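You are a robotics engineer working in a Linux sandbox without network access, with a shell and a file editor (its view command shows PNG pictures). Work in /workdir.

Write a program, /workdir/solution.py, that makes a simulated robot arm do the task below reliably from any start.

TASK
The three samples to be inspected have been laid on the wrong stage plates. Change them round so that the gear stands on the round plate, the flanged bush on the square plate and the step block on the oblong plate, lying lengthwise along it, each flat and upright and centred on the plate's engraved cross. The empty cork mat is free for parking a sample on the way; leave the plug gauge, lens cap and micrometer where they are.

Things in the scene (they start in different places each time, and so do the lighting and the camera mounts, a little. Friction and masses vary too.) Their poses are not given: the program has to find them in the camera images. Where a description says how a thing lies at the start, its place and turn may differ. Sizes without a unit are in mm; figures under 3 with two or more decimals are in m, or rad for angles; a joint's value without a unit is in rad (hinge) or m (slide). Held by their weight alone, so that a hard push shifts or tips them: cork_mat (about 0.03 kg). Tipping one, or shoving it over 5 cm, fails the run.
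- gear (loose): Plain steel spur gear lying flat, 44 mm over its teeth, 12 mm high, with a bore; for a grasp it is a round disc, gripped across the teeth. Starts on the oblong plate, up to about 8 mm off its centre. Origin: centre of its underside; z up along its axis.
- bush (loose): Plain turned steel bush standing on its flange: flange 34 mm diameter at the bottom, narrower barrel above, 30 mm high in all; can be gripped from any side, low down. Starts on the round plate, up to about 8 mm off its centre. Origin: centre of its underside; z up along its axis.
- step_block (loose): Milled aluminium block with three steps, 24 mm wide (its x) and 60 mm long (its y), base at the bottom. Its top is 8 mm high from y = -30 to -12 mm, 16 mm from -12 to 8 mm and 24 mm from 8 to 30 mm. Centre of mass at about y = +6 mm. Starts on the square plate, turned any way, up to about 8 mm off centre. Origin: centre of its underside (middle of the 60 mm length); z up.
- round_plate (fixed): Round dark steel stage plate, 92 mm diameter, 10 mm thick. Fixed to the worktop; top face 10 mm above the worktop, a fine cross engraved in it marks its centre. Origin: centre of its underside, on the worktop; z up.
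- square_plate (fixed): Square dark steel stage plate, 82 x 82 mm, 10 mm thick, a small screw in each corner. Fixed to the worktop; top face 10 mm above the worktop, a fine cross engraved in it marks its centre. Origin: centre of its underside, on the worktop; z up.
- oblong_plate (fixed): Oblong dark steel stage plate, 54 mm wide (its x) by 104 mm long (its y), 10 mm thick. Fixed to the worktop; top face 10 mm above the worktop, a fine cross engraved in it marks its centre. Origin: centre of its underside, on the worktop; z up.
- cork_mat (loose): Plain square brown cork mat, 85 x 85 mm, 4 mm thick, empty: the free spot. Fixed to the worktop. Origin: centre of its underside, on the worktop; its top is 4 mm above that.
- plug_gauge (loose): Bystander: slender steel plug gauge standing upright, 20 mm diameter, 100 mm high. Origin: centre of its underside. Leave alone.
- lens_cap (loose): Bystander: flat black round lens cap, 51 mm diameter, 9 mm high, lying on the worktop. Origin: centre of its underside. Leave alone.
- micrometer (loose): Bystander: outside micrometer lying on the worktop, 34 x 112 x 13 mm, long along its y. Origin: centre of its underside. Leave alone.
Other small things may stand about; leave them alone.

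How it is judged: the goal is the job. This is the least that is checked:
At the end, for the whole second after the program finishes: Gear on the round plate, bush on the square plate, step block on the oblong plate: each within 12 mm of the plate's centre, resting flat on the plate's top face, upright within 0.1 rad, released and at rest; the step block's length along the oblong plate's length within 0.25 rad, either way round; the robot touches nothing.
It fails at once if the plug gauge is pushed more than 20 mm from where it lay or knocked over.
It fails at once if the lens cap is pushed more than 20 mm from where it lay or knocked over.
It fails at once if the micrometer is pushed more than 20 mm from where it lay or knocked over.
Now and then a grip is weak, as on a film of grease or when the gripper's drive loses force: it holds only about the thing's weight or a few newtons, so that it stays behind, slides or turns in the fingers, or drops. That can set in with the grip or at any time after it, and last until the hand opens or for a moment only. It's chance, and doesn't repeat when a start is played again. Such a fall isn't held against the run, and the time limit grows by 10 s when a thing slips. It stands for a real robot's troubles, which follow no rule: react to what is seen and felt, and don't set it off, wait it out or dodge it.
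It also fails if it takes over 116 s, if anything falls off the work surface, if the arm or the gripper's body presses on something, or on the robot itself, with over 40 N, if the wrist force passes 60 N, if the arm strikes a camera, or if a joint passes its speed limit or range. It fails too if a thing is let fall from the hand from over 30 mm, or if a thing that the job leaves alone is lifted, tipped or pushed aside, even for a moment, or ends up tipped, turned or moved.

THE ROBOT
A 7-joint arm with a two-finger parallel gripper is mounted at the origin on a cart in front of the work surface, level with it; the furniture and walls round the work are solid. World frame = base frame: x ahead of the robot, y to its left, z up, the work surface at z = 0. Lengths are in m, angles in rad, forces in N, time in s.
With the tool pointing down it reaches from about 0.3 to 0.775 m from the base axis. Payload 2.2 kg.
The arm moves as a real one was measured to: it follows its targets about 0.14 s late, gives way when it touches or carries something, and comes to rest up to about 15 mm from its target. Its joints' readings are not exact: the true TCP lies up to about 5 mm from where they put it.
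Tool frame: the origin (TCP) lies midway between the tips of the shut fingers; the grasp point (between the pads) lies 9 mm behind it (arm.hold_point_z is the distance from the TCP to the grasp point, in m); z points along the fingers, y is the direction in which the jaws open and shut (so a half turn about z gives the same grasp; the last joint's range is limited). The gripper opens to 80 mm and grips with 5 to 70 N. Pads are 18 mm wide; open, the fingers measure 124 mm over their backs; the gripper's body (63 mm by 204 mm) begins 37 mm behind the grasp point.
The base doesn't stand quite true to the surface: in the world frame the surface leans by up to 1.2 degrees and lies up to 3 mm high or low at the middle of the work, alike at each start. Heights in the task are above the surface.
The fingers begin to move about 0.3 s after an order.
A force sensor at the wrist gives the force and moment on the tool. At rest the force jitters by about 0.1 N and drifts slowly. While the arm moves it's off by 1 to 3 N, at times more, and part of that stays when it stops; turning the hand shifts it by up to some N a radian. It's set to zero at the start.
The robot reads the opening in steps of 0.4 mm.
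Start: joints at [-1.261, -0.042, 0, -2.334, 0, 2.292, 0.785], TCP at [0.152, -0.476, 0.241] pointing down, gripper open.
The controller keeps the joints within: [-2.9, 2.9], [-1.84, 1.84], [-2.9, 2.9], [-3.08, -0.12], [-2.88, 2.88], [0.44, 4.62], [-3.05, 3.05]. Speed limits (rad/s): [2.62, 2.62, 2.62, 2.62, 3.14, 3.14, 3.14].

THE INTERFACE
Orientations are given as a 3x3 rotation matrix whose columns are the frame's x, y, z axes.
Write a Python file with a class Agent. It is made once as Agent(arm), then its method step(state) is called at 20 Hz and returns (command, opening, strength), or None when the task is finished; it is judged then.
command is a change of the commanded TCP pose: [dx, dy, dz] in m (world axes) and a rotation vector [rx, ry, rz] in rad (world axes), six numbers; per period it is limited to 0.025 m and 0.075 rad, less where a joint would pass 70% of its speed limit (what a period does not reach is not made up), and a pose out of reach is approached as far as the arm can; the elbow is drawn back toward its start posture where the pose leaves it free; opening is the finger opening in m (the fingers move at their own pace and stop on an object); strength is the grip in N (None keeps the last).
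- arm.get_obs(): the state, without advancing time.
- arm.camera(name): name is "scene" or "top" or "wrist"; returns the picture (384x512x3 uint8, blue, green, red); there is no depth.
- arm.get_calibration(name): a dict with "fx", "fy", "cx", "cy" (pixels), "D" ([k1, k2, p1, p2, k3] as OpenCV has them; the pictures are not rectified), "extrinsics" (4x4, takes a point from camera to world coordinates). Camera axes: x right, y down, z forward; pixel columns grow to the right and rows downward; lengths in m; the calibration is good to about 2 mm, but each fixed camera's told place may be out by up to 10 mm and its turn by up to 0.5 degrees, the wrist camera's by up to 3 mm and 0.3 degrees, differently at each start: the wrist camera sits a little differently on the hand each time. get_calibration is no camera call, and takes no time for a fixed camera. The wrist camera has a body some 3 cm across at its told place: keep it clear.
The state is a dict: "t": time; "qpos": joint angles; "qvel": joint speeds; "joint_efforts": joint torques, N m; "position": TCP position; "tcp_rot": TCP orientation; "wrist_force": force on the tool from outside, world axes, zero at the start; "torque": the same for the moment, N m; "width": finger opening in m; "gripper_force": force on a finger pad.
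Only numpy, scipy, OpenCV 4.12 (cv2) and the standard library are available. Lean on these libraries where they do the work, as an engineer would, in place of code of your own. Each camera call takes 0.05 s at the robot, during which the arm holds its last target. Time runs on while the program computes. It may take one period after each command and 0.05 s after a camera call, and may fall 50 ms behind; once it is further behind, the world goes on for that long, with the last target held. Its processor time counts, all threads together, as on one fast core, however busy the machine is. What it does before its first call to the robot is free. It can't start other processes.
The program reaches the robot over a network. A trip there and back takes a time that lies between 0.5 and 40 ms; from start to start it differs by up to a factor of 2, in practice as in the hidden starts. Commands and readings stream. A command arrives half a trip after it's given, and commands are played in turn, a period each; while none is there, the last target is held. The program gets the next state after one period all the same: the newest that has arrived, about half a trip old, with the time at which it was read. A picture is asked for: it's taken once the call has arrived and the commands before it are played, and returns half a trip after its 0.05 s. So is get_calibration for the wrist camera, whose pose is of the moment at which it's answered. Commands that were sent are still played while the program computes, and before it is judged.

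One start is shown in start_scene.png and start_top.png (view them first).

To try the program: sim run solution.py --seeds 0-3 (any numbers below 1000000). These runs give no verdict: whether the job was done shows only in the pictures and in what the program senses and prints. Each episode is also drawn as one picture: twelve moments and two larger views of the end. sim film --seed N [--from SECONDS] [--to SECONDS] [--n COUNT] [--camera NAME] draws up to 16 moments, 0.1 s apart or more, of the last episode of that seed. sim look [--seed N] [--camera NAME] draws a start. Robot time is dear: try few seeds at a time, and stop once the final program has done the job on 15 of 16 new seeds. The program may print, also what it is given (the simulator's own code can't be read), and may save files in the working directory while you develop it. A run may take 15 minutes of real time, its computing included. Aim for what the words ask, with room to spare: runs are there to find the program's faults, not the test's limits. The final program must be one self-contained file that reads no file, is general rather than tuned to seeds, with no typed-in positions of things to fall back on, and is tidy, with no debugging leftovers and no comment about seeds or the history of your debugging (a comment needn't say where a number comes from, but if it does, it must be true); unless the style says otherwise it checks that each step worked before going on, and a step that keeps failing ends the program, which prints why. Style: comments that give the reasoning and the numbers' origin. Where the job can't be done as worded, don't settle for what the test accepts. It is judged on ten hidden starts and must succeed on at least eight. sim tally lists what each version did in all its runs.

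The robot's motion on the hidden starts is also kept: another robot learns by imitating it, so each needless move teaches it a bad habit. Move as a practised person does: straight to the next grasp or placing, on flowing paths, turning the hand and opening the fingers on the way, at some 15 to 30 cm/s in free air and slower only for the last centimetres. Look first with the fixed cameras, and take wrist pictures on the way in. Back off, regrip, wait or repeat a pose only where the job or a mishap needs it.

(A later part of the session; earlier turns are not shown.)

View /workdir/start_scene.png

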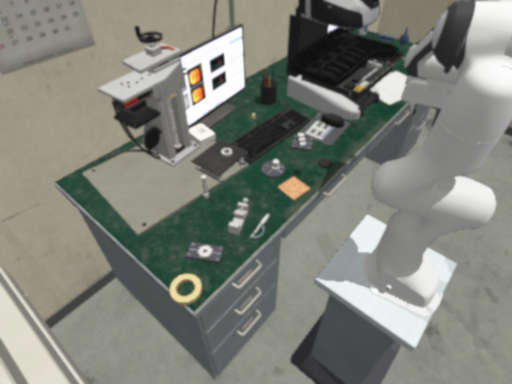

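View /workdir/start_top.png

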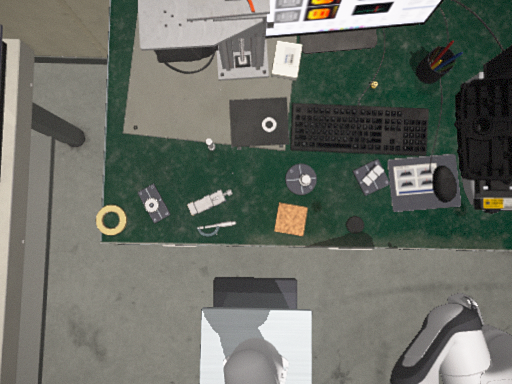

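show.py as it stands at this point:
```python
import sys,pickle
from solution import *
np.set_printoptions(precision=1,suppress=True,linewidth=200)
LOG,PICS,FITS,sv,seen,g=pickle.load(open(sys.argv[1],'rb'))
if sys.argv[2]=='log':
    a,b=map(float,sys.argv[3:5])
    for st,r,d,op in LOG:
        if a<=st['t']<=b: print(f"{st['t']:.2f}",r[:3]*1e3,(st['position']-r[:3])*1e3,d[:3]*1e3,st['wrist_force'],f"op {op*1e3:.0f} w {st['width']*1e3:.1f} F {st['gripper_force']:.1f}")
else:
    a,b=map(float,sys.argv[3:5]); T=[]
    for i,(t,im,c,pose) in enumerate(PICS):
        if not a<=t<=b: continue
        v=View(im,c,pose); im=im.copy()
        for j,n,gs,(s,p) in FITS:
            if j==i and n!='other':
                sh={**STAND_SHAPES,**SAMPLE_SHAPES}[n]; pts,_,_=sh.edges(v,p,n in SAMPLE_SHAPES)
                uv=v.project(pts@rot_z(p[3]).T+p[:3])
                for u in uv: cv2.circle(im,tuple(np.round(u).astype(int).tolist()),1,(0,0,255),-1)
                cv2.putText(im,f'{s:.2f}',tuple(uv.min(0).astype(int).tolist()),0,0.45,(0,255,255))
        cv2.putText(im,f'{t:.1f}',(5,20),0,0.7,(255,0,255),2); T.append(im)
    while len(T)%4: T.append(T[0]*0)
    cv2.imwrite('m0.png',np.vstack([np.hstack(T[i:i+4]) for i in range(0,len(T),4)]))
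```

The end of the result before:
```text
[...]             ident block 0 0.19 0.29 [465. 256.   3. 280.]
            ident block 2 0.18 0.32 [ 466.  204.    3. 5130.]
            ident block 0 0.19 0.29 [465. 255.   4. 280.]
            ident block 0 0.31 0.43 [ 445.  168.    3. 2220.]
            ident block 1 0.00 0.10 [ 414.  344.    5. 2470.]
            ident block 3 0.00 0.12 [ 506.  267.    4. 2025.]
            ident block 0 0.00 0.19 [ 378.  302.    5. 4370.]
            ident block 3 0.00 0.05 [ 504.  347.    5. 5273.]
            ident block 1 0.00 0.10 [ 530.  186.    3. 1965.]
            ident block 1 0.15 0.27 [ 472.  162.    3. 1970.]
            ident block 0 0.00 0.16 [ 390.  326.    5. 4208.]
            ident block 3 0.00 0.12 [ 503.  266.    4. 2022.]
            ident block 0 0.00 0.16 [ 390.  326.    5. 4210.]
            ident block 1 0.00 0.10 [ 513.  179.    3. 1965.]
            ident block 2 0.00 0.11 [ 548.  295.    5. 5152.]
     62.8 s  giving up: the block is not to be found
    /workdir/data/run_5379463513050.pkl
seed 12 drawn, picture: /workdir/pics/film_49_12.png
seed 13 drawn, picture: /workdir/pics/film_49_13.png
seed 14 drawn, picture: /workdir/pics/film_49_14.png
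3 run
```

```bash
cd /workdir; cat > q.py <<'E'
import sys,pickle,glob,numpy as np
np.set_printoptions(precision=2,suppress=True,linewidth=200)
f=glob.glob(f'*/run_*{sys.argv[1]}.pkl')[0]
for st,r,d,op in pickle.load(open(f,'rb'))[0][::int(sys.argv[4])]:
    if float(sys.argv[2])<=st['t']<=float(sys.argv[3]): print(f"{st['t']:.1f}",st['qpos'],r,d,st['wrist_force'],round(st['width']*1e3),round(st['gripper_force']))
E
python3 q.py 3050 16 44 12; echo; python3 q.py 4178 20.2 21.5 2;python3 q.py 4178 25.6 26.3 1; python3 q.py 4178 40.6 41.1 1; python3 q.py 4178 45 52 10; sim film --seed 12 --from 45 --to 52 --n 12
```

```text
18.9 [ 0.45  0.48 -0.04 -2.02  0.04  2.49  2.33] [ 0.55  0.24  0.1  -1.12  0.    0.  ] [ 0.   -0.   -0.01  0.02  0.01  0.01] [ 0.32 -0.15 -0.34] 80 0
19.5 [ 0.38  0.46  0.03 -2.05 -0.02  2.51  1.92] [ 0.54  0.23  0.1  -0.41  0.    0.  ] [ 0.    0.   -0.01  0.02  0.01  0.01] [-0.53 -0.06 -0.53] 80 0
20.1 [ 0.26  0.44  0.14 -2.1  -0.08  2.53  1.2 ] [0.53 0.23 0.1  0.34 0.   0.  ] [ 0.    0.   -0.01  0.02  0.01  0.02] [-0.05  0.08  1.02] 80 0
20.7 [ 0.17  0.42  0.22 -2.14 -0.14  2.55  0.48] [0.52 0.22 0.1  1.09 0.   0.  ] [ 0.    0.   -0.01  0.02  0.01  0.03] [ 0.46  0.58 -0.02] 80 0
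21.3 [ 0.09  0.4   0.29 -2.18 -0.18  2.57 -0.24] [0.51 0.21 0.1  1.84 0.   0.  ] [ 0.    0.   -0.01  0.02 -0.    0.04] [ 0.47 -0.23 -0.44] 80 0
21.9 [ 0.03  0.39  0.34 -2.23 -0.22  2.59 -0.98] [0.5  0.2  0.09 2.59 0.   0.  ] [ 0.    0.   -0.01  0.02 -0.02  0.04] [ 0.68  0.13 -0.66] 80 0
22.5 [-0.02  0.37  0.38 -2.27 -0.24  2.6  -1.68] [0.5  0.2  0.09 3.14 0.   0.  ] [ 0.    0.   -0.01  0.01 -0.03  0.02] [ 1.03  0.5  -0.26] 80 0
23.2 [ 0.06  0.45  0.28 -2.28 -0.28  2.72 -1.79] [0.5  0.2  0.03 3.12 0.   0.  ] [-0.    0.   -0.    0.01 -0.   -0.  ] [-1.37  1.67 -1.29] 80 0
23.8 [ 0.15  0.53  0.19 -2.23 -0.28  2.74 -1.77] [0.5  0.2  0.02 3.12 0.   0.  ] [-0.   -0.   -0.    0.02 -0.01  0.01] [-0.41  0.27 -0.3 ] 80 0
24.4 [ 0.18  0.53  0.17 -2.23 -0.23  2.75 -1.78] [0.5  0.2  0.04 3.12 0.   0.  ] [ 0.   -0.    0.    0.01 -0.    0.02] [-0.61 -0.38  3.14] 59 30
25.0 [ 0.19  0.32  0.18 -2.25 -0.11  2.56 -1.88] [ 0.5   0.2   0.13  3.12 -0.    0.  ] [ 0.01 -0.   -0.   -0.02 -0.02  0.02] [1.69 2.11 0.35] 59 30
25.6 [ 0.21  0.26  0.15 -2.25  0.04  2.44 -1.7 ] [ 0.51  0.2   0.14  2.54 -0.14  0.  ] [-0.   -0.   -0.   -0.03 -0.03  0.01] [-0.03  0.47 -2.41] 59 30
26.2 [ 0.23  0.31  0.11 -2.17  0.32  2.42 -1.24] [ 0.52  0.21  0.14  1.83 -0.31  0.  ] [-0.   -0.   -0.   -0.03 -0.03 -0.02] [ 0.36  1.23 -1.54] 59 30
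26.8 [ 0.23  0.3   0.11 -2.25  0.71  2.68 -0.89] [ 0.53  0.21  0.14  1.13 -0.48  0.  ] [ 0.01  0.   -0.01 -0.04 -0.02 -0.05] [-0.04  0.24 -1.66] 59 30
27.4 [ 0.22  0.27  0.29 -2.33  1.46  3.14 -0.83] [ 0.54  0.22  0.14  0.42 -0.65  0.  ] [ 0.01 -0.02 -0.01 -0.1   0.01 -0.07] [-0.25  0.54 -1.86] 59 30
28.0 [ 0.88  0.41 -0.37 -2.11  2.6   3.17 -1.36] [ 0.55  0.23  0.14 -0.29 -0.82  0.  ] [-0.01 -0.03 -0.01 -0.07  0.1   0.07] [ 0.42  0.6  -2.24] 59 30
28.6 [ 1.3   0.93 -0.77 -1.64  2.72  3.78 -0.8 ] [ 0.56  0.23  0.14 -0.99 -0.98  0.  ] [-0.03 -0.03 -0.01  0.1   0.1  -0.07] [ 0.76 -0.07 -1.58] 59 30
29.2 [ 1.08  1.06 -0.5  -1.41  2.42  4.01 -0.38] [ 0.56  0.23  0.11 -1.1  -1.01  0.  ] [-0.02 -0.02 -0.01  0.1   0.1  -0.1 ] [ 1.44 -1.33 -0.15] 59 30
29.8 [ 0.96  1.14 -0.26 -1.41  2.15  4.04 -0.12] [ 0.56  0.23  0.04 -1.1  -1.01  0.  ] [-0.01 -0.02 -0.02  0.1   0.1  -0.1 ] [ 0.05  0.75 -2.42] 59 30
30.4 [ 0.84  1.14 -0.1  -1.41  1.99  4.11 -0.04] [ 0.56  0.23  0.04 -1.1  -1.01  0.  ] [-0.01 -0.02 -0.01  0.1   0.1  -0.1 ] [-0.17 -0.24 -1.05] 59 30
31.0 [ 0.77  1.15 -0.   -1.41  1.89  4.16 -0.  ] [ 0.56  0.23  0.03 -1.1  -1.01  0.  ] [-0.01 -0.02 -0.01  0.1   0.1  -0.1 ] [ 0.18  0.15 -0.73] 59 30
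31.6 [ 0.73  1.17  0.06 -1.41  1.82  4.2   0.03] [ 0.56  0.23  0.03 -1.1  -1.01  0.  ] [-0.01 -0.02 -0.    0.1   0.1  -0.1 ] [0.41 0.2  0.64] 59 30
32.2 [ 0.7   1.16  0.1  -1.41  1.8   4.24  0.03] [ 0.56  0.23  0.07 -1.1  -1.01  0.  ] [-0.01 -0.02 -0.    0.1   0.1  -0.1 ] [ 1.   -0.24 -1.39] 80 0
32.8 [ 0.64  1.    0.17 -1.51  1.8   4.23  0.  ] [ 0.56  0.23  0.1  -1.1  -0.8   0.  ] [-0.01 -0.02 -0.    0.1   0.1  -0.1 ] [-0.71 -0.73 -0.59] 80 0
33.4 [ 0.32  0.78  0.42 -1.65  2.08  3.96 -0.16] [ 0.56  0.23  0.1  -1.1  -0.3   0.  ] [-0.01 -0.01 -0.01  0.1   0.1   0.07] [-0.97 -0.13 -0.27] 80 0
34.0 [-0.11  0.94  0.8  -1.47  2.33  3.98 -0.53] [ 0.56  0.23  0.1  -1.1   0.    0.  ] [-0.02 -0.01 -0.01  0.1   0.1   0.1 ] [ 2.1   0.01 -0.18] 80 0
35.1 [-0.16  0.99  0.89 -1.45  2.29  4.03 -0.58] [ 0.56  0.23  0.1  -0.85  0.    0.  ] [-0.01 -0.02 -0.    0.1   0.1   0.1 ] [0.09 0.07 0.03] 80 0
35.7 [-0.22  1.18  1.07 -1.3   2.2   4.23 -1.31] [ 0.56  0.23  0.1  -0.1   0.    0.  ] [-0.02 -0.03 -0.01  0.1   0.1   0.1 ] [1.1  0.97 1.54] 46 0
36.3 [-0.16  1.36  1.17 -1.04  2.14  4.47 -2.15] [0.56 0.23 0.09 0.65 0.   0.  ] [-0.01 -0.03 -0.    0.1   0.1   0.1 ] [1.13 1.74 0.79] 46 0
36.9 [-0.02  1.43  1.15 -0.79  2.13  4.57 -2.8 ] [0.56 0.23 0.08 0.96 0.   0.  ] [-0.01 -0.03 -0.    0.1   0.09  0.1 ] [-0.    0.42  0.51] 46 0
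37.6 [ 0.    1.48  1.11 -0.79  2.13  4.53 -2.83] [0.55 0.22 0.05 0.95 0.   0.  ] [-0.01 -0.02 -0.01  0.1   0.06  0.1 ] [ 0.21  0.47 -0.58] 46 0
38.2 [ 0.    1.5   1.1  -0.75  2.13  4.54 -2.84] [0.55 0.22 0.04 0.95 0.   0.  ] [-0.01 -0.03 -0.    0.1   0.06  0.1 ] [ 0.73  0.45 -0.36] 46 0
38.8 [ 0.01  1.5   1.1  -0.75  2.13  4.54 -2.84] [0.55 0.22 0.04 0.95 0.   0.  ] [-0.01 -0.03 -0.    0.1   0.06  0.1 ] [ 0.49  0.22 -0.43] 46 0
39.4 [ 0.02  1.53  1.1  -0.73  2.13  4.52 -2.85] [0.55 0.22 0.02 0.95 0.   0.  ] [-0.01 -0.03 -0.    0.1   0.07  0.1 ] [ 0.23 -0.13 -0.47] 46 0
40.0 [ 0.05  1.55  1.1  -0.66  2.13  4.53 -2.88] [0.55 0.22 0.02 0.95 0.   0.  ] [-0.01 -0.03 -0.    0.1   0.07  0.1 ] [ 0.18  0.66 -0.42] 27 27
40.6 [ 0.06  1.48  1.12 -0.71  2.15  4.57 -2.88] [0.55 0.22 0.09 1.   0.   0.  ] [-0.01 -0.01 -0.    0.1   0.05  0.1 ] [-1.41  2.54 -0.92] 27 27
41.2 [-0.11  1.47  1.25 -0.99  1.94  4.62 -3.04] [0.55 0.23 0.09 1.7  0.   0.  ] [-0.01 -0.03 -0.01  0.1   0.1   0.1 ] [ 1.72  1.16 -3.45] 27 27
41.9 [-0.35  1.49  1.44 -1.75  1.67  4.61 -3.04] [0.55 0.23 0.06 1.98 0.   0.  ] [-0.03 -0.02 -0.01  0.1   0.1   0.1 ] [-0.58  0.42 -2.22] 27 27
42.5 [-0.38  1.57  1.39 -1.75  1.58  4.55 -3.04] [0.56 0.22 0.03 1.97 0.   0.  ] [-0.03 -0.02 -0.01  0.1   0.09  0.1 ] [ 4.8   3.21 -0.11] 26 28
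43.1 [-0.37  1.57  1.37 -1.74  1.58  4.53 -3.04] [0.56 0.22 0.02 1.97 0.   0.  ] [-0.03 -0.02 -0.01  0.1   0.07  0.1 ] [ 6.11  2.78 -0.28] 26 28
43.7 [-0.36  1.56  1.34 -1.74  1.57  4.51 -3.04] [0.56 0.22 0.01 1.97 0.   0.  ] [-0.03 -0.02 -0.01  0.1   0.07  0.1 ] [4.68 2.99 7.85] 25 29

20.3 [ 0.13  0.55  0.06 -2.2  -0.08  2.74  0.33] [0.53 0.11 0.01 0.71 0.   0.  ] [-0.    0.   -0.   -0.01 -0.02  0.03] [ 0.94 -0.08  2.09] 80 0
20.4 [ 0.14  0.55  0.06 -2.2  -0.08  2.74  0.33] [0.53 0.11 0.01 0.71 0.   0.  ] [-0.    0.   -0.   -0.01 -0.02  0.03] [-1.79  0.32  4.61] 80 2
20.5 [ 0.14  0.55  0.06 -2.2  -0.08  2.74  0.33] [0.53 0.11 0.01 0.71 0.   0.  ] [-0.    0.   -0.   -0.01 -0.02  0.03] [-2.49 -0.13  4.68] 80 2
20.6 [ 0.14  0.55  0.05 -2.19 -0.08  2.74  0.33] [0.53 0.11 0.01 0.71 0.   0.  ] [-0.    0.   -0.   -0.01 -0.02  0.03] [ 0.61 -0.03  0.36] 76 0
20.7 [ 0.14  0.56  0.05 -2.19 -0.08  2.74  0.33] [0.53 0.11 0.01 0.71 0.   0.  ] [-0.    0.   -0.   -0.01 -0.02  0.03] [ 0.36 -0.3   0.25] 67 0
20.8 [ 0.14  0.56  0.05 -2.19 -0.08  2.75  0.33] [0.53 0.11 0.01 0.71 0.   0.  ] [-0.    0.   -0.   -0.01 -0.02  0.03] [-1.58 -3.   11.9 ] 57 22
20.9 [ 0.14  0.55  0.05 -2.19 -0.08  2.75  0.33] [0.53 0.11 0.01 0.71 0.   0.  ] [-0.    0.   -0.   -0.01 -0.02  0.03] [-1.51 -1.47  9.15] 52 25
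21.0 [ 0.14  0.55  0.05 -2.19 -0.08  2.75  0.33] [0.53 0.11 0.01 0.71 0.   0.  ] [-0.    0.   -0.   -0.01 -0.02  0.03] [-0.89 -1.59  8.62] 51 24
21.1 [ 0.15  0.55  0.05 -2.19 -0.08  2.75  0.33] [0.53 0.11 0.01 0.71 0.   0.  ] [-0.    0.   -0.   -0.01 -0.02  0.03] [-1.07 -1.49  9.15] 51 25
21.2 [ 0.15  0.55  0.05 -2.19 -0.08  2.75  0.33] [0.53 0.11 0.01 0.71 0.   0.  ] [-0.    0.   -0.   -0.01 -0.02  0.03] [-1.42 -1.66  9.4 ] 51 25
21.3 [ 0.15  0.55  0.04 -2.19 -0.08  2.75  0.33] [0.53 0.11 0.01 0.71 0.   0.  ] [-0.    0.   -0.   -0.01 -0.02  0.03] [-1.53 -1.68  9.84] 51 25
21.4 [ 0.15  0.55  0.04 -2.19 -0.08  2.75  0.33] [0.53 0.11 0.01 0.71 0.   0.  ] [-0.    0.   -0.   -0.01 -0.02  0.03] [-0.62 -1.26  8.4 ] 52 5
21.5 [ 0.15  0.56  0.04 -2.18 -0.08  2.75  0.33] [0.53 0.11 0.01 0.71 0.   0.  ] [-0.   -0.   -0.   -0.01 -0.02  0.02] [ 1.41 -0.35  1.07] 59 0
25.6 [ 0.19  0.57  0.02 -2.19 -0.03  2.75  0.26] [0.54 0.11 0.01 0.76 0.   0.  ] [-0.    0.    0.   -0.   -0.01  0.02] [-1.51  0.55  1.9 ] 79 0
25.7 [ 0.19  0.57  0.02 -2.19 -0.03  2.75  0.26] [0.54 0.11 0.01 0.76 0.   0.  ] [-0.    0.    0.   -0.   -0.01  0.02] [-1.18  0.59  1.42] 76 0
25.7 [ 0.19  0.57  0.02 -2.19 -0.03  2.75  0.26] [0.54 0.11 0.01 0.76 0.   0.  ] [-0.    0.    0.   -0.   -0.01  0.02] [-0.6   0.19  0.47] 72 0
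25.8 [ 0.19  0.57  0.02 -2.19 -0.03  2.75  0.26] [0.54 0.11 0.01 0.76 0.   0.  ] [-0.    0.    0.   -0.   -0.01  0.03] [-0.57 -0.02  0.29] 67 0
25.8 [ 0.19  0.57  0.02 -2.19 -0.03  2.76  0.26] [0.54 0.11 0.01 0.76 0.   0.  ] [-0.    0.    0.   -0.   -0.01  0.03] [-4.26  0.54  8.4 ] 63 30
25.9 [ 0.19  0.57  0.02 -2.19 -0.03  2.76  0.26] [0.54 0.11 0.01 0.76 0.   0.  ] [-0.    0.    0.   -0.   -0.01  0.03] [-3.97 -0.01  6.86] 63 30
25.9 [ 0.19  0.57  0.02 -2.19 -0.03  2.76  0.26] [0.54 0.11 0.01 0.76 0.   0.  ] [-0.    0.    0.   -0.   -0.01  0.03] [-4.02  0.07  6.71] 63 30
26.0 [ 0.19  0.57  0.02 -2.19 -0.03  2.76  0.26] [0.54 0.11 0.01 0.76 0.   0.  ] [-0.    0.    0.   -0.   -0.01  0.03] [-4.02 -0.06  6.79] 63 30
26.0 [ 0.19  0.57  0.02 -2.19 -0.03  2.76  0.26] [0.54 0.11 0.01 0.76 0.   0.  ] [-0.    0.    0.   -0.   -0.01  0.03] [-1.47  0.46  0.33] 64 9
26.1 [ 0.19  0.57  0.02 -2.19 -0.03  2.76  0.26] [0.54 0.11 0.01 0.76 0.   0.  ] [-0.    0.    0.   -0.   -0.01  0.03] [-1.69  0.52  0.37] 64 6
26.1 [ 0.19  0.57  0.02 -2.19 -0.03  2.76  0.26] [0.54 0.11 0.01 0.76 0.   0.  ] [-0.    0.    0.   -0.   -0.01  0.03] [-1.65  0.35  0.42] 64 6
26.2 [ 0.19  0.57  0.02 -2.19 -0.03  2.76  0.26] [0.54 0.11 0.01 0.76 0.   0.  ] [-0.    0.    0.   -0.   -0.01  0.03] [-1.61  0.44  1.35] 64 6
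26.2 [ 0.19  0.57  0.02 -2.19 -0.03  2.76  0.26] [0.54 0.11 0.01 0.76 0.   0.  ] [-0.   -0.    0.   -0.   -0.01  0.03] [-1.68  0.19  1.64] 64 6
26.3 [ 0.19  0.57  0.02 -2.19 -0.03  2.76  0.26] [0.54 0.11 0.01 0.76 0.   0.  ] [-0.   -0.    0.   -0.   -0.    0.03] [-1.27  0.12  1.6 ] 64 6
40.6 [ 0.59  0.7  -0.13 -1.85  0.15  2.54  2.31] [ 0.57  0.29  0.03 -1.15 -0.    0.  ] [-0.   -0.    0.   -0.07  0.03 -0.05] [-0.71 -0.12  0.59] 67 0
40.7 [ 0.59  0.7  -0.13 -1.85  0.15  2.54  2.31] [ 0.57  0.29  0.03 -1.15 -0.    0.  ] [-0.   -0.    0.   -0.07  0.03 -0.05] [-0.82  0.23  0.3 ] 62 0
40.7 [ 0.59  0.7  -0.12 -1.85  0.14  2.54  2.32] [ 0.57  0.29  0.03 -1.15 -0.    0.  ] [-0.   -0.    0.   -0.07  0.03 -0.05] [-0.97  0.08  1.19] 59 30
40.8 [ 0.59  0.7  -0.12 -1.85  0.14  2.54  2.32] [ 0.57  0.29  0.03 -1.15 -0.    0.  ] [-0.   -0.    0.   -0.07  0.03 -0.05] [-0.92  0.01  0.99] 59 30
40.8 [ 0.59  0.7  -0.12 -1.85  0.14  2.54  2.32] [ 0.57  0.29  0.03 -1.15 -0.    0.  ] [-0.   -0.    0.   -0.07  0.03 -0.05] [-0.98  0.2   1.24] 59 30
40.9 [ 0.58  0.7  -0.12 -1.85  0.13  2.54  2.32] [ 0.57  0.29  0.04 -1.15 -0.    0.  ] [-0.   -0.    0.   -0.07  0.03 -0.05] [-0.67  0.39  0.44] 59 30
40.9 [ 0.58  0.7  -0.11 -1.85  0.13  2.54  2.32] [ 0.57  0.29  0.03 -1.15 -0.    0.  ] [-0.   -0.    0.   -0.07  0.03 -0.05] [-1.23  0.19  0.09] 60 9
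41.0 [ 0.58  0.7  -0.11 -1.85  0.13  2.54  2.32] [ 0.57  0.29  0.03 -1.15 -0.    0.  ] [-0.   -0.    0.   -0.07  0.03 -0.05] [-0.99  0.13 -0.19] 60 7
41.0 [ 0.58  0.7  -0.11 -1.85  0.13  2.54  2.33] [ 0.57  0.29  0.03 -1.15 -0.    0.  ] [-0.   -0.    0.   -0.07  0.03 -0.05] [-0.4   0.34 -0.07] 60 7
41.1 [ 0.58  0.7  -0.11 -1.85  0.12  2.54  2.33] [ 0.57  0.29  0.03 -1.15 -0.    0.  ] [-0.   -0.    0.   -0.07  0.03 -0.05] [-0.48  0.34  0.26] 60 7
45.2 [ 0.5   0.69 -0.03 -1.85  0.04  2.54  2.37] [ 0.57  0.29  0.03 -1.13  0.    0.  ] [-0.   -0.   -0.   -0.09  0.03 -0.05] [-0.63 -0.37  0.19] 80 0
45.7 [ 0.5   0.7  -0.03 -1.84  0.03  2.54  2.37] [ 0.57  0.29  0.03 -1.13  0.    0.  ] [-0.   -0.    0.   -0.09  0.03 -0.05] [-0.93 -0.15  0.79] 59 30
46.2 [ 0.49  0.66 -0.03 -1.84  0.03  2.5   2.37] [ 0.57  0.29  0.09 -1.13 -0.01  0.  ] [-0.   -0.   -0.   -0.1   0.03 -0.06] [-0.26 -0.62 -2.08] 59 30
46.7 [ 0.6   0.59 -0.12 -1.87 -0.23  2.46  2.49] [ 0.57  0.29  0.09 -1.02 -0.37  0.  ] [ 0.   -0.01 -0.   -0.04 -0.   -0.06] [ 0.3  -0.85 -1.93] 59 30
47.2 [ 0.9   0.63 -0.33 -1.89 -0.59  2.39  2.81] [ 0.57  0.29  0.09 -0.9  -0.78  0.  ] [-0.   -0.01 -0.01 -0.01 -0.02 -0.07] [-0.6  -0.37 -2.46] 59 30
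47.7 [ 1.2   0.78 -0.59 -1.86 -0.78  2.33  3.01] [ 0.57  0.29  0.09 -0.82 -1.01  0.  ] [-0.01 -0.02 -0.01 -0.02  0.   -0.09] [-0.39 -0.74 -0.49] 59 30
48.2 [ 1.3   0.9  -0.69 -1.83 -0.71  2.4   3.03] [ 0.57  0.29  0.04 -0.82 -1.01  0.  ] [-0.01 -0.01 -0.01 -0.09  0.03 -0.03] [-0.13  0.35 -0.12] 59 30
48.7 [ 1.32  0.99 -0.71 -1.8  -0.67  2.42  3.03] [ 0.57  0.29  0.03 -0.82 -1.01  0.  ] [-0.   -0.   -0.01 -0.1   0.03  0.01] [-0.42  0.26 -0.87] 59 30
49.2 [ 1.32  1.   -0.72 -1.8  -0.66  2.41  3.03] [ 0.57  0.29  0.04 -0.82 -1.01  0.  ] [-0.   -0.   -0.01 -0.1   0.03  0.01] [-0.3  -0.24 -0.21] 60 0
49.7 [ 1.34  1.   -0.74 -1.8  -0.65  2.39  3.03] [ 0.57  0.29  0.07 -0.82 -1.01  0.  ] [ 0.    0.   -0.   -0.1   0.02  0.04] [-1.08 -0.36  0.35] 80 0
50.2 [ 1.37  0.88 -0.77 -1.83 -0.61  2.32  2.94] [ 0.57  0.29  0.1  -0.82 -0.89  0.  ] [ 0.01 -0.    0.   -0.1  -0.01  0.06] [-0.57 -0.82  1.41] 80 0
50.7 [ 1.16  0.7  -0.6  -1.86 -0.4   2.39  2.67] [ 0.57  0.29  0.1  -0.82 -0.47  0.  ] [ 0.    0.01 -0.   -0.1   0.02  0.04] [ 0.31 -0.17  0.69] 80 0
51.2 [ 0.84  0.59 -0.33 -1.86 -0.09  2.39  2.3 ] [ 0.57  0.29  0.1  -0.82 -0.06  0.  ] [ 0.    0.01 -0.   -0.1   0.04 -0.03] [-0.18  0.17  0.3 ] 80 0
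51.7 [ 0.63  0.58 -0.17 -1.83  0.06  2.35  2.08] [ 0.57  0.29  0.1  -0.82  0.    0.  ] [ 0.    0.   -0.   -0.1   0.02 -0.1 ] [ 0.31 -0.62  0.  ] 80 0
picture: /workdir/pics/part_0_12.png
```

View /workdir/pics/part_0_12.png

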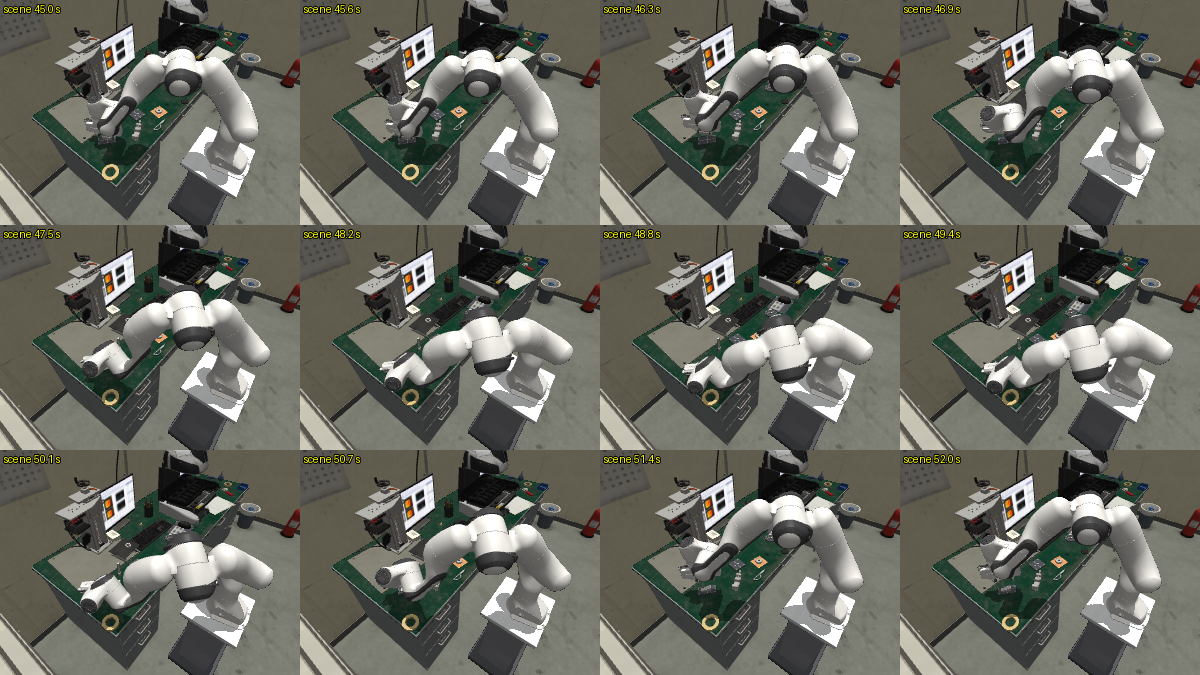

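```bash
cd /workdir; python3 show.py data/run_5380145874178.pkl log 12.2 13.8; sed -n '/^seed 13: /,/pkl/p' r.log | tail -22; python3 show.py data/run_5349636019236.pkl log 21.6 22.8
```

```text
12.20 [560.   21.2  51.1] [-0.9  2.1 16.9] [-0.3  0.  -2.3] [-0.6  0.4  0.2] op 46 w 46.1 F 0.0
12.25 [559.9  20.8  45.8] [-1.3  1.9 18.1] [-0.6 -0.2 -2.7] [-1.1  0.1  0.6] op 46 w 46.1 F 0.0
12.30 [559.9  20.8  41.2] [-1.9  1.4 18.6] [-1.  -0.4 -2.9] [0.2 0.8 0.3] op 46 w 46.1 F 0.0
12.35 [559.9  20.8  37.4] [-2.   0.9 18.5] [-1.3 -0.5 -3.1] [-0.2  0.1 -0.3] op 46 w 46.1 F 0.0
12.40 [559.9  20.8  34.3] [-1.9  0.5 17.5] [-1.5 -0.5 -3.3] [-0.6  0.1 -0. ] op 46 w 46.1 F 0.0
12.45 [559.9  20.8  31.8] [-1.9  0.2 15.9] [-1.7 -0.4 -3.5] [-0.4  0.5 -0. ] op 46 w 46.1 F 0.0
12.50 [559.9  20.8  29.6] [-1.9  0.1 14.1] [-1.9 -0.4 -3.6] [-0.   0.6  0.3] op 46 w 46.1 F 0.0
12.55 [559.9  20.8  27.6] [-1.8 -0.  12.3] [-2.1 -0.4 -3.6] [-0.6  1.  -0.1] op 46 w 46.1 F 0.0
12.60 [559.9  20.8  26. ] [-1.7 -0.1 10.7] [-2.3 -0.4 -3.6] [-1.1  0.9  0.5] op 46 w 46.1 F 0.0
12.65 [559.9  20.8  24.5] [-1.5 -0.2  9.5] [-2.4 -0.5 -3.5] [-0.4  0.2  0.1] op 46 w 46.1 F 0.0
12.70 [559.9  20.8  23. ] [-1.3 -0.2  8.8] [-2.5 -0.5 -3.5] [-0.6  0.9 -0.5] op 46 w 46.1 F 0.0
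12.75 [559.9  20.8  21.5] [-1.  -0.2  8.5] [-2.6 -0.5 -3.3] [-0.7  0.5  0.2] op 46 w 46.1 F 0.0
12.80 [559.9  20.8  20. ] [-0.6 -0.3  8.7] [-2.6 -0.6 -3.1] [-0.7  0.3  0.4] op 46 w 46.1 F 0.0
12.85 [559.9  20.8  18.5] [-0.4 -0.3  8.9] [-2.6 -0.6 -2.9] [-0.7  0.1  0.6] op 46 w 46.1 F 0.0
12.90 [559.9  20.8  17. ] [-0.1 -0.4  9.3] [-2.6 -0.7 -2.6] [-0.4  0.7  0.7] op 46 w 46.1 F 0.0
12.95 [559.9  20.8  18.6] [ 0.6 -0.4  7.1] [-2.5 -0.7 -0.8] [-1.1  0.3  2.1] op 0 w 46.1 F 0.0
13.00 [559.9  20.8  18.6] [ 1.2 -0.5  6.9] [-2.3 -0.8 -0.5] [-1.1  0.6  2.9] op 0 w 46.1 F 0.0
13.05 [559.9  20.8  18.6] [ 1.6 -0.6  6.7] [-2.  -0.8  0.1] [-1.   0.7  3.3] op 0 w 46.1 F 0.0
13.10 [559.9  20.8  18.6] [ 1.7 -0.6  6.6] [-1.8 -0.9  0.9] [-1.2  1.   2.7] op 0 w 46.1 F 0.0
13.15 [559.9  20.8  18.6] [ 1.7 -0.6  6.6] [-1.6 -1.   1.8] [-1.2  0.8  2.7] op 0 w 46.1 F 0.0
13.20 [559.9  20.8  18.6] [ 1.7 -0.6  6.6] [-1.4 -1.1  2.6] [-1.4  0.7  3.3] op 0 w 46.1 F 0.0
13.25 [559.9  20.8  18.6] [ 1.7 -0.6  6.6] [-1.3 -1.1  3.4] [-1.6  0.6  3.8] op 0 w 46.1 F 0.0
13.30 [559.9  20.8  18.6] [ 1.7 -0.5  6.6] [-1.1 -1.2  4.1] [-1.8  0.9  4. ] op 0 w 45.3 F 0.0
13.35 [559.9  20.8  18.6] [ 1.7 -0.5  6.6] [-0.9 -1.2  4.8] [-1.9  0.8  4.4] op 0 w 41.8 F 0.0
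13.40 [559.9  20.8  18.6] [ 1.7 -0.5  6.5] [-0.7 -1.3  5.5] [-2.   0.8  4.7] op 0 w 37.4 F 0.0
13.45 [559.9  20.8  18.6] [ 1.8 -0.4  6.5] [-0.5 -1.3  6.3] [-2.1  0.8  5.2] op 0 w 32.7 F 0.0
13.50 [559.9  20.8  18.6] [ 1.9 -0.4  6.4] [-0.2 -1.4  7. ] [-2.4  0.4  5.4] op 0 w 28.0 F 0.0
13.55 [559.9  20.8  18.6] [ 2.  -0.3  6.4] [-0.2 -1.4  7. ] [-2.   0.6  7.1] op 0 w 23.6 F 30.0
13.60 [559.9  20.8  18.6] [ 2.  -0.3  6.3] [-0.2 -1.4  7. ] [-1.6  0.5  6.8] op 0 w 23.6 F 30.0
13.65 [559.9  20.8  20.4] [ 2.  -0.3  4.6] [ 0.1 -1.4  8. ] [-1.7  0.5  7.3] op 0 w 23.6 F 30.0
13.70 [559.9  20.8  23.9] [ 2.  -0.3  1.1] [ 0.4 -1.5  9. ] [-1.7  0.4  7.3] op 0 w 23.6 F 30.0
13.75 [559.9  20.8  29.1] [ 2.  -0.3 -4.1] [ 0.6 -1.5  9.8] [-1.7  0.5  7.3] op 0 w 23.6 F 30.0
13.80 [559.9  20.8  36.1] [  2.   -0.3 -11.1] [ 0.9 -1.5 10.5] [-1.8  0.4  7. ] op 0 w 23.6 F 30.0
     26.1 s     lowered touch=False dz=7.0 err=[ 0.2 -0.1 -0.6  0.6  3.8]
     26.8 s     hold [-0.6  0.  -7.9] w=30.3
     26.8 s     route [ 0.502 -0.178] yaw 0.45 h 0.050 bow [-0.  0.]
            fit square 0.39 d=[-1.3 -0.6 -0.6  0. ] z 10.4
     28.9 s     lowered touch=True dz=-0.6 err=[-3.  -0.9 -1.7  0.5 -0.5]
            fit square 0.53 d=[0.8 0.4 1.8 0. ] z 12.2
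            see 0.99 d=[ 0.  -0.4  0. ]
     29.8 s  bush set down 3.1 mm from the centre of the square stand
     29.8 s     route [0.543 0.366] yaw 1.65 h 0.085 bow [-0.  0.]
            fit mat 0.58 d=[  0.6  -0.2  -0.6 -10. ] z 14.3
            see 0.97 d=[-0.4  3.6  0. ]
     33.6 s     lowered touch=False dz=8.0 err=[ 0.7 -1.2  2.2  9.5 -3.6]
     34.3 s     hold [-0.4  0.  -4.4] w=42.9
     34.3 s     route [ 0.458 -0.304] yaw 1.65 h 0.079 bow [ 0. -0.]
            fit round 0.46 d=[0.2 0.1 0.6 0. ] z 8.6
     39.1 s     lowered touch=True dz=-0.1 err=[ 1.2  0.4 -1.4 -2.6 -5.4]
            fit round 0.57 d=[-0.4 -0.7  1.2  0. ] z 9.8
            see 0.68 d=[0.6 1.6 0. ]
            ident gear 0 0.68 0.94 [ 460. -303.   10.    0.]
     40.1 s  gear set down 3.4 mm from the centre of the round stand
     40.6 s  done: all three samples checked on their plates
    /workdir/data/run_5349636019236.pkl
21.62 [483.8  12.4  26.4] [ 0.1  3.3 17. ] [ 1.   1.2 -5.4] [ 1.1 -1.3 -0.7] op 0 w 23.6 F 30.0
21.68 [483.8  12.4  24.6] [-0.1  2.1 16.6] [ 1.   1.2 -4.7] [ 1.9 -1.6 -0.8] op 0 w 24.0 F 9.5
21.73 [483.8  12.4  23. ] [-0.7  0.9 15.4] [ 0.9  1.2 -4. ] [ 0.9 -1.4 -0.1] op 0 w 24.0 F 7.3
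21.77 [483.8  12.4  21.5] [-1.6  0.1 14.1] [ 0.5  1.1 -3.4] [ 1.6 -1.6 -0.6] op 0 w 24.0 F 7.1
21.82 [483.8  12.4  20. ] [-2.4 -0.4 12.8] [ 0.1  1.  -2.9] [ 1.4 -0.9  0.5] op 0 w 23.6 F 7.0
21.88 [483.8  12.4  18.5] [-2.7 -0.5 12. ] [-0.2  0.9 -2.5] [ 1.4 -1.   1. ] op 0 w 23.6 F 7.2
21.93 [483.8  12.4  17. ] [-2.7 -0.5 11.6] [-0.6  0.8 -2. ] [ 1.2 -0.5  0.6] op 0 w 24.0 F 7.0
21.98 [483.8  12.4  15.5] [-2.5 -0.5 11.4] [-0.8  0.8 -1.5] [ 1.5 -0.7  1.5] op 0 w 24.0 F 7.0
22.02 [483.8  12.4  14. ] [-2.2 -0.4 11.3] [-1.   0.8 -1. ] [ 1.4 -0.7  0.8] op 0 w 24.0 F 7.0
22.07 [483.8  12.4  12.5] [-1.9 -0.4 11.2] [-1.2  0.7 -0.6] [ 1.9 -1.1  1. ] op 0 w 24.0 F 7.0
22.12 [483.8  12.4  11. ] [-1.6 -0.3 11.1] [-1.3  0.7 -0.1] [ 1.8 -1.3  0.5] op 0 w 24.0 F 7.0
22.18 [483.8  12.4   9.5] [-1.3 -0.3 10.9] [-1.4  0.7  0.3] [ 1.9 -1.   0.3] op 0 w 24.0 F 7.0
22.23 [483.8  12.4   8. ] [-1.  -0.2 10.6] [-1.5  0.6  0.7] [ 2.4 -1.3  0.6] op 0 w 24.0 F 7.0
22.27 [483.8  12.4   6.5] [-0.8 -0.2 10.2] [-1.6  0.6  1. ] [ 1.6 -0.6  0.8] op 0 w 24.0 F 7.0
22.32 [483.8  12.4   5. ] [-0.6 -0.1  9.8] [-1.6  0.6  1.2] [ 1.5 -0.8  1. ] op 0 w 24.0 F 7.0
22.38 [483.8  12.4   3.5] [ 1.4 -0.1 11.4] [-1.3  0.6  1.8] [ 2.6 -0.9  1.7] op 0 w 24.0 F 4.7
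22.43 [483.8  12.4  13.5] [ 2.1 -0.2  1.1] [-0.9  0.6  1.8] [-0.5 -0.8 13.8] op 46 w 24.0 F 12.2
22.48 [483.8  12.4  13.5] [ 3.  -0.3  1.1] [-0.4  0.5  1.8] [ 0.  -1.  11.9] op 46 w 24.0 F 10.3
22.52 [483.8  12.4  13.5] [ 3.6 -0.4  1.3] [0.1 0.5 1.8] [ 1.  -1.   3.4] op 46 w 24.0 F 6.2
22.57 [483.8  12.4  13.5] [ 3.5 -0.4  1.3] [0.5 0.4 1.8] [ 1.  -0.9  2.5] op 46 w 24.0 F 6.7
22.62 [483.8  12.4  13.5] [ 3.6 -0.4  1.3] [0.9 0.4 1.8] [ 0.8 -0.9  2.9] op 46 w 24.0 F 7.0
22.68 [483.8  12.4  13.5] [ 3.6 -0.4  1.3] [1.3 0.3 1.8] [ 1.  -1.   2.4] op 46 w 24.0 F 7.0
22.73 [483.8  12.4  13.5] [ 3.6 -0.5  1.3] [1.7 0.3 1.8] [ 1.1 -0.9  2.5] op 46 w 24.0 F 7.0
22.77 [483.8  12.4  13.5] [ 3.6 -0.5  1.3] [2.1 0.2 1.8] [ 2.3 -2.   1.9] op 46 w 24.8 F 0.9
```

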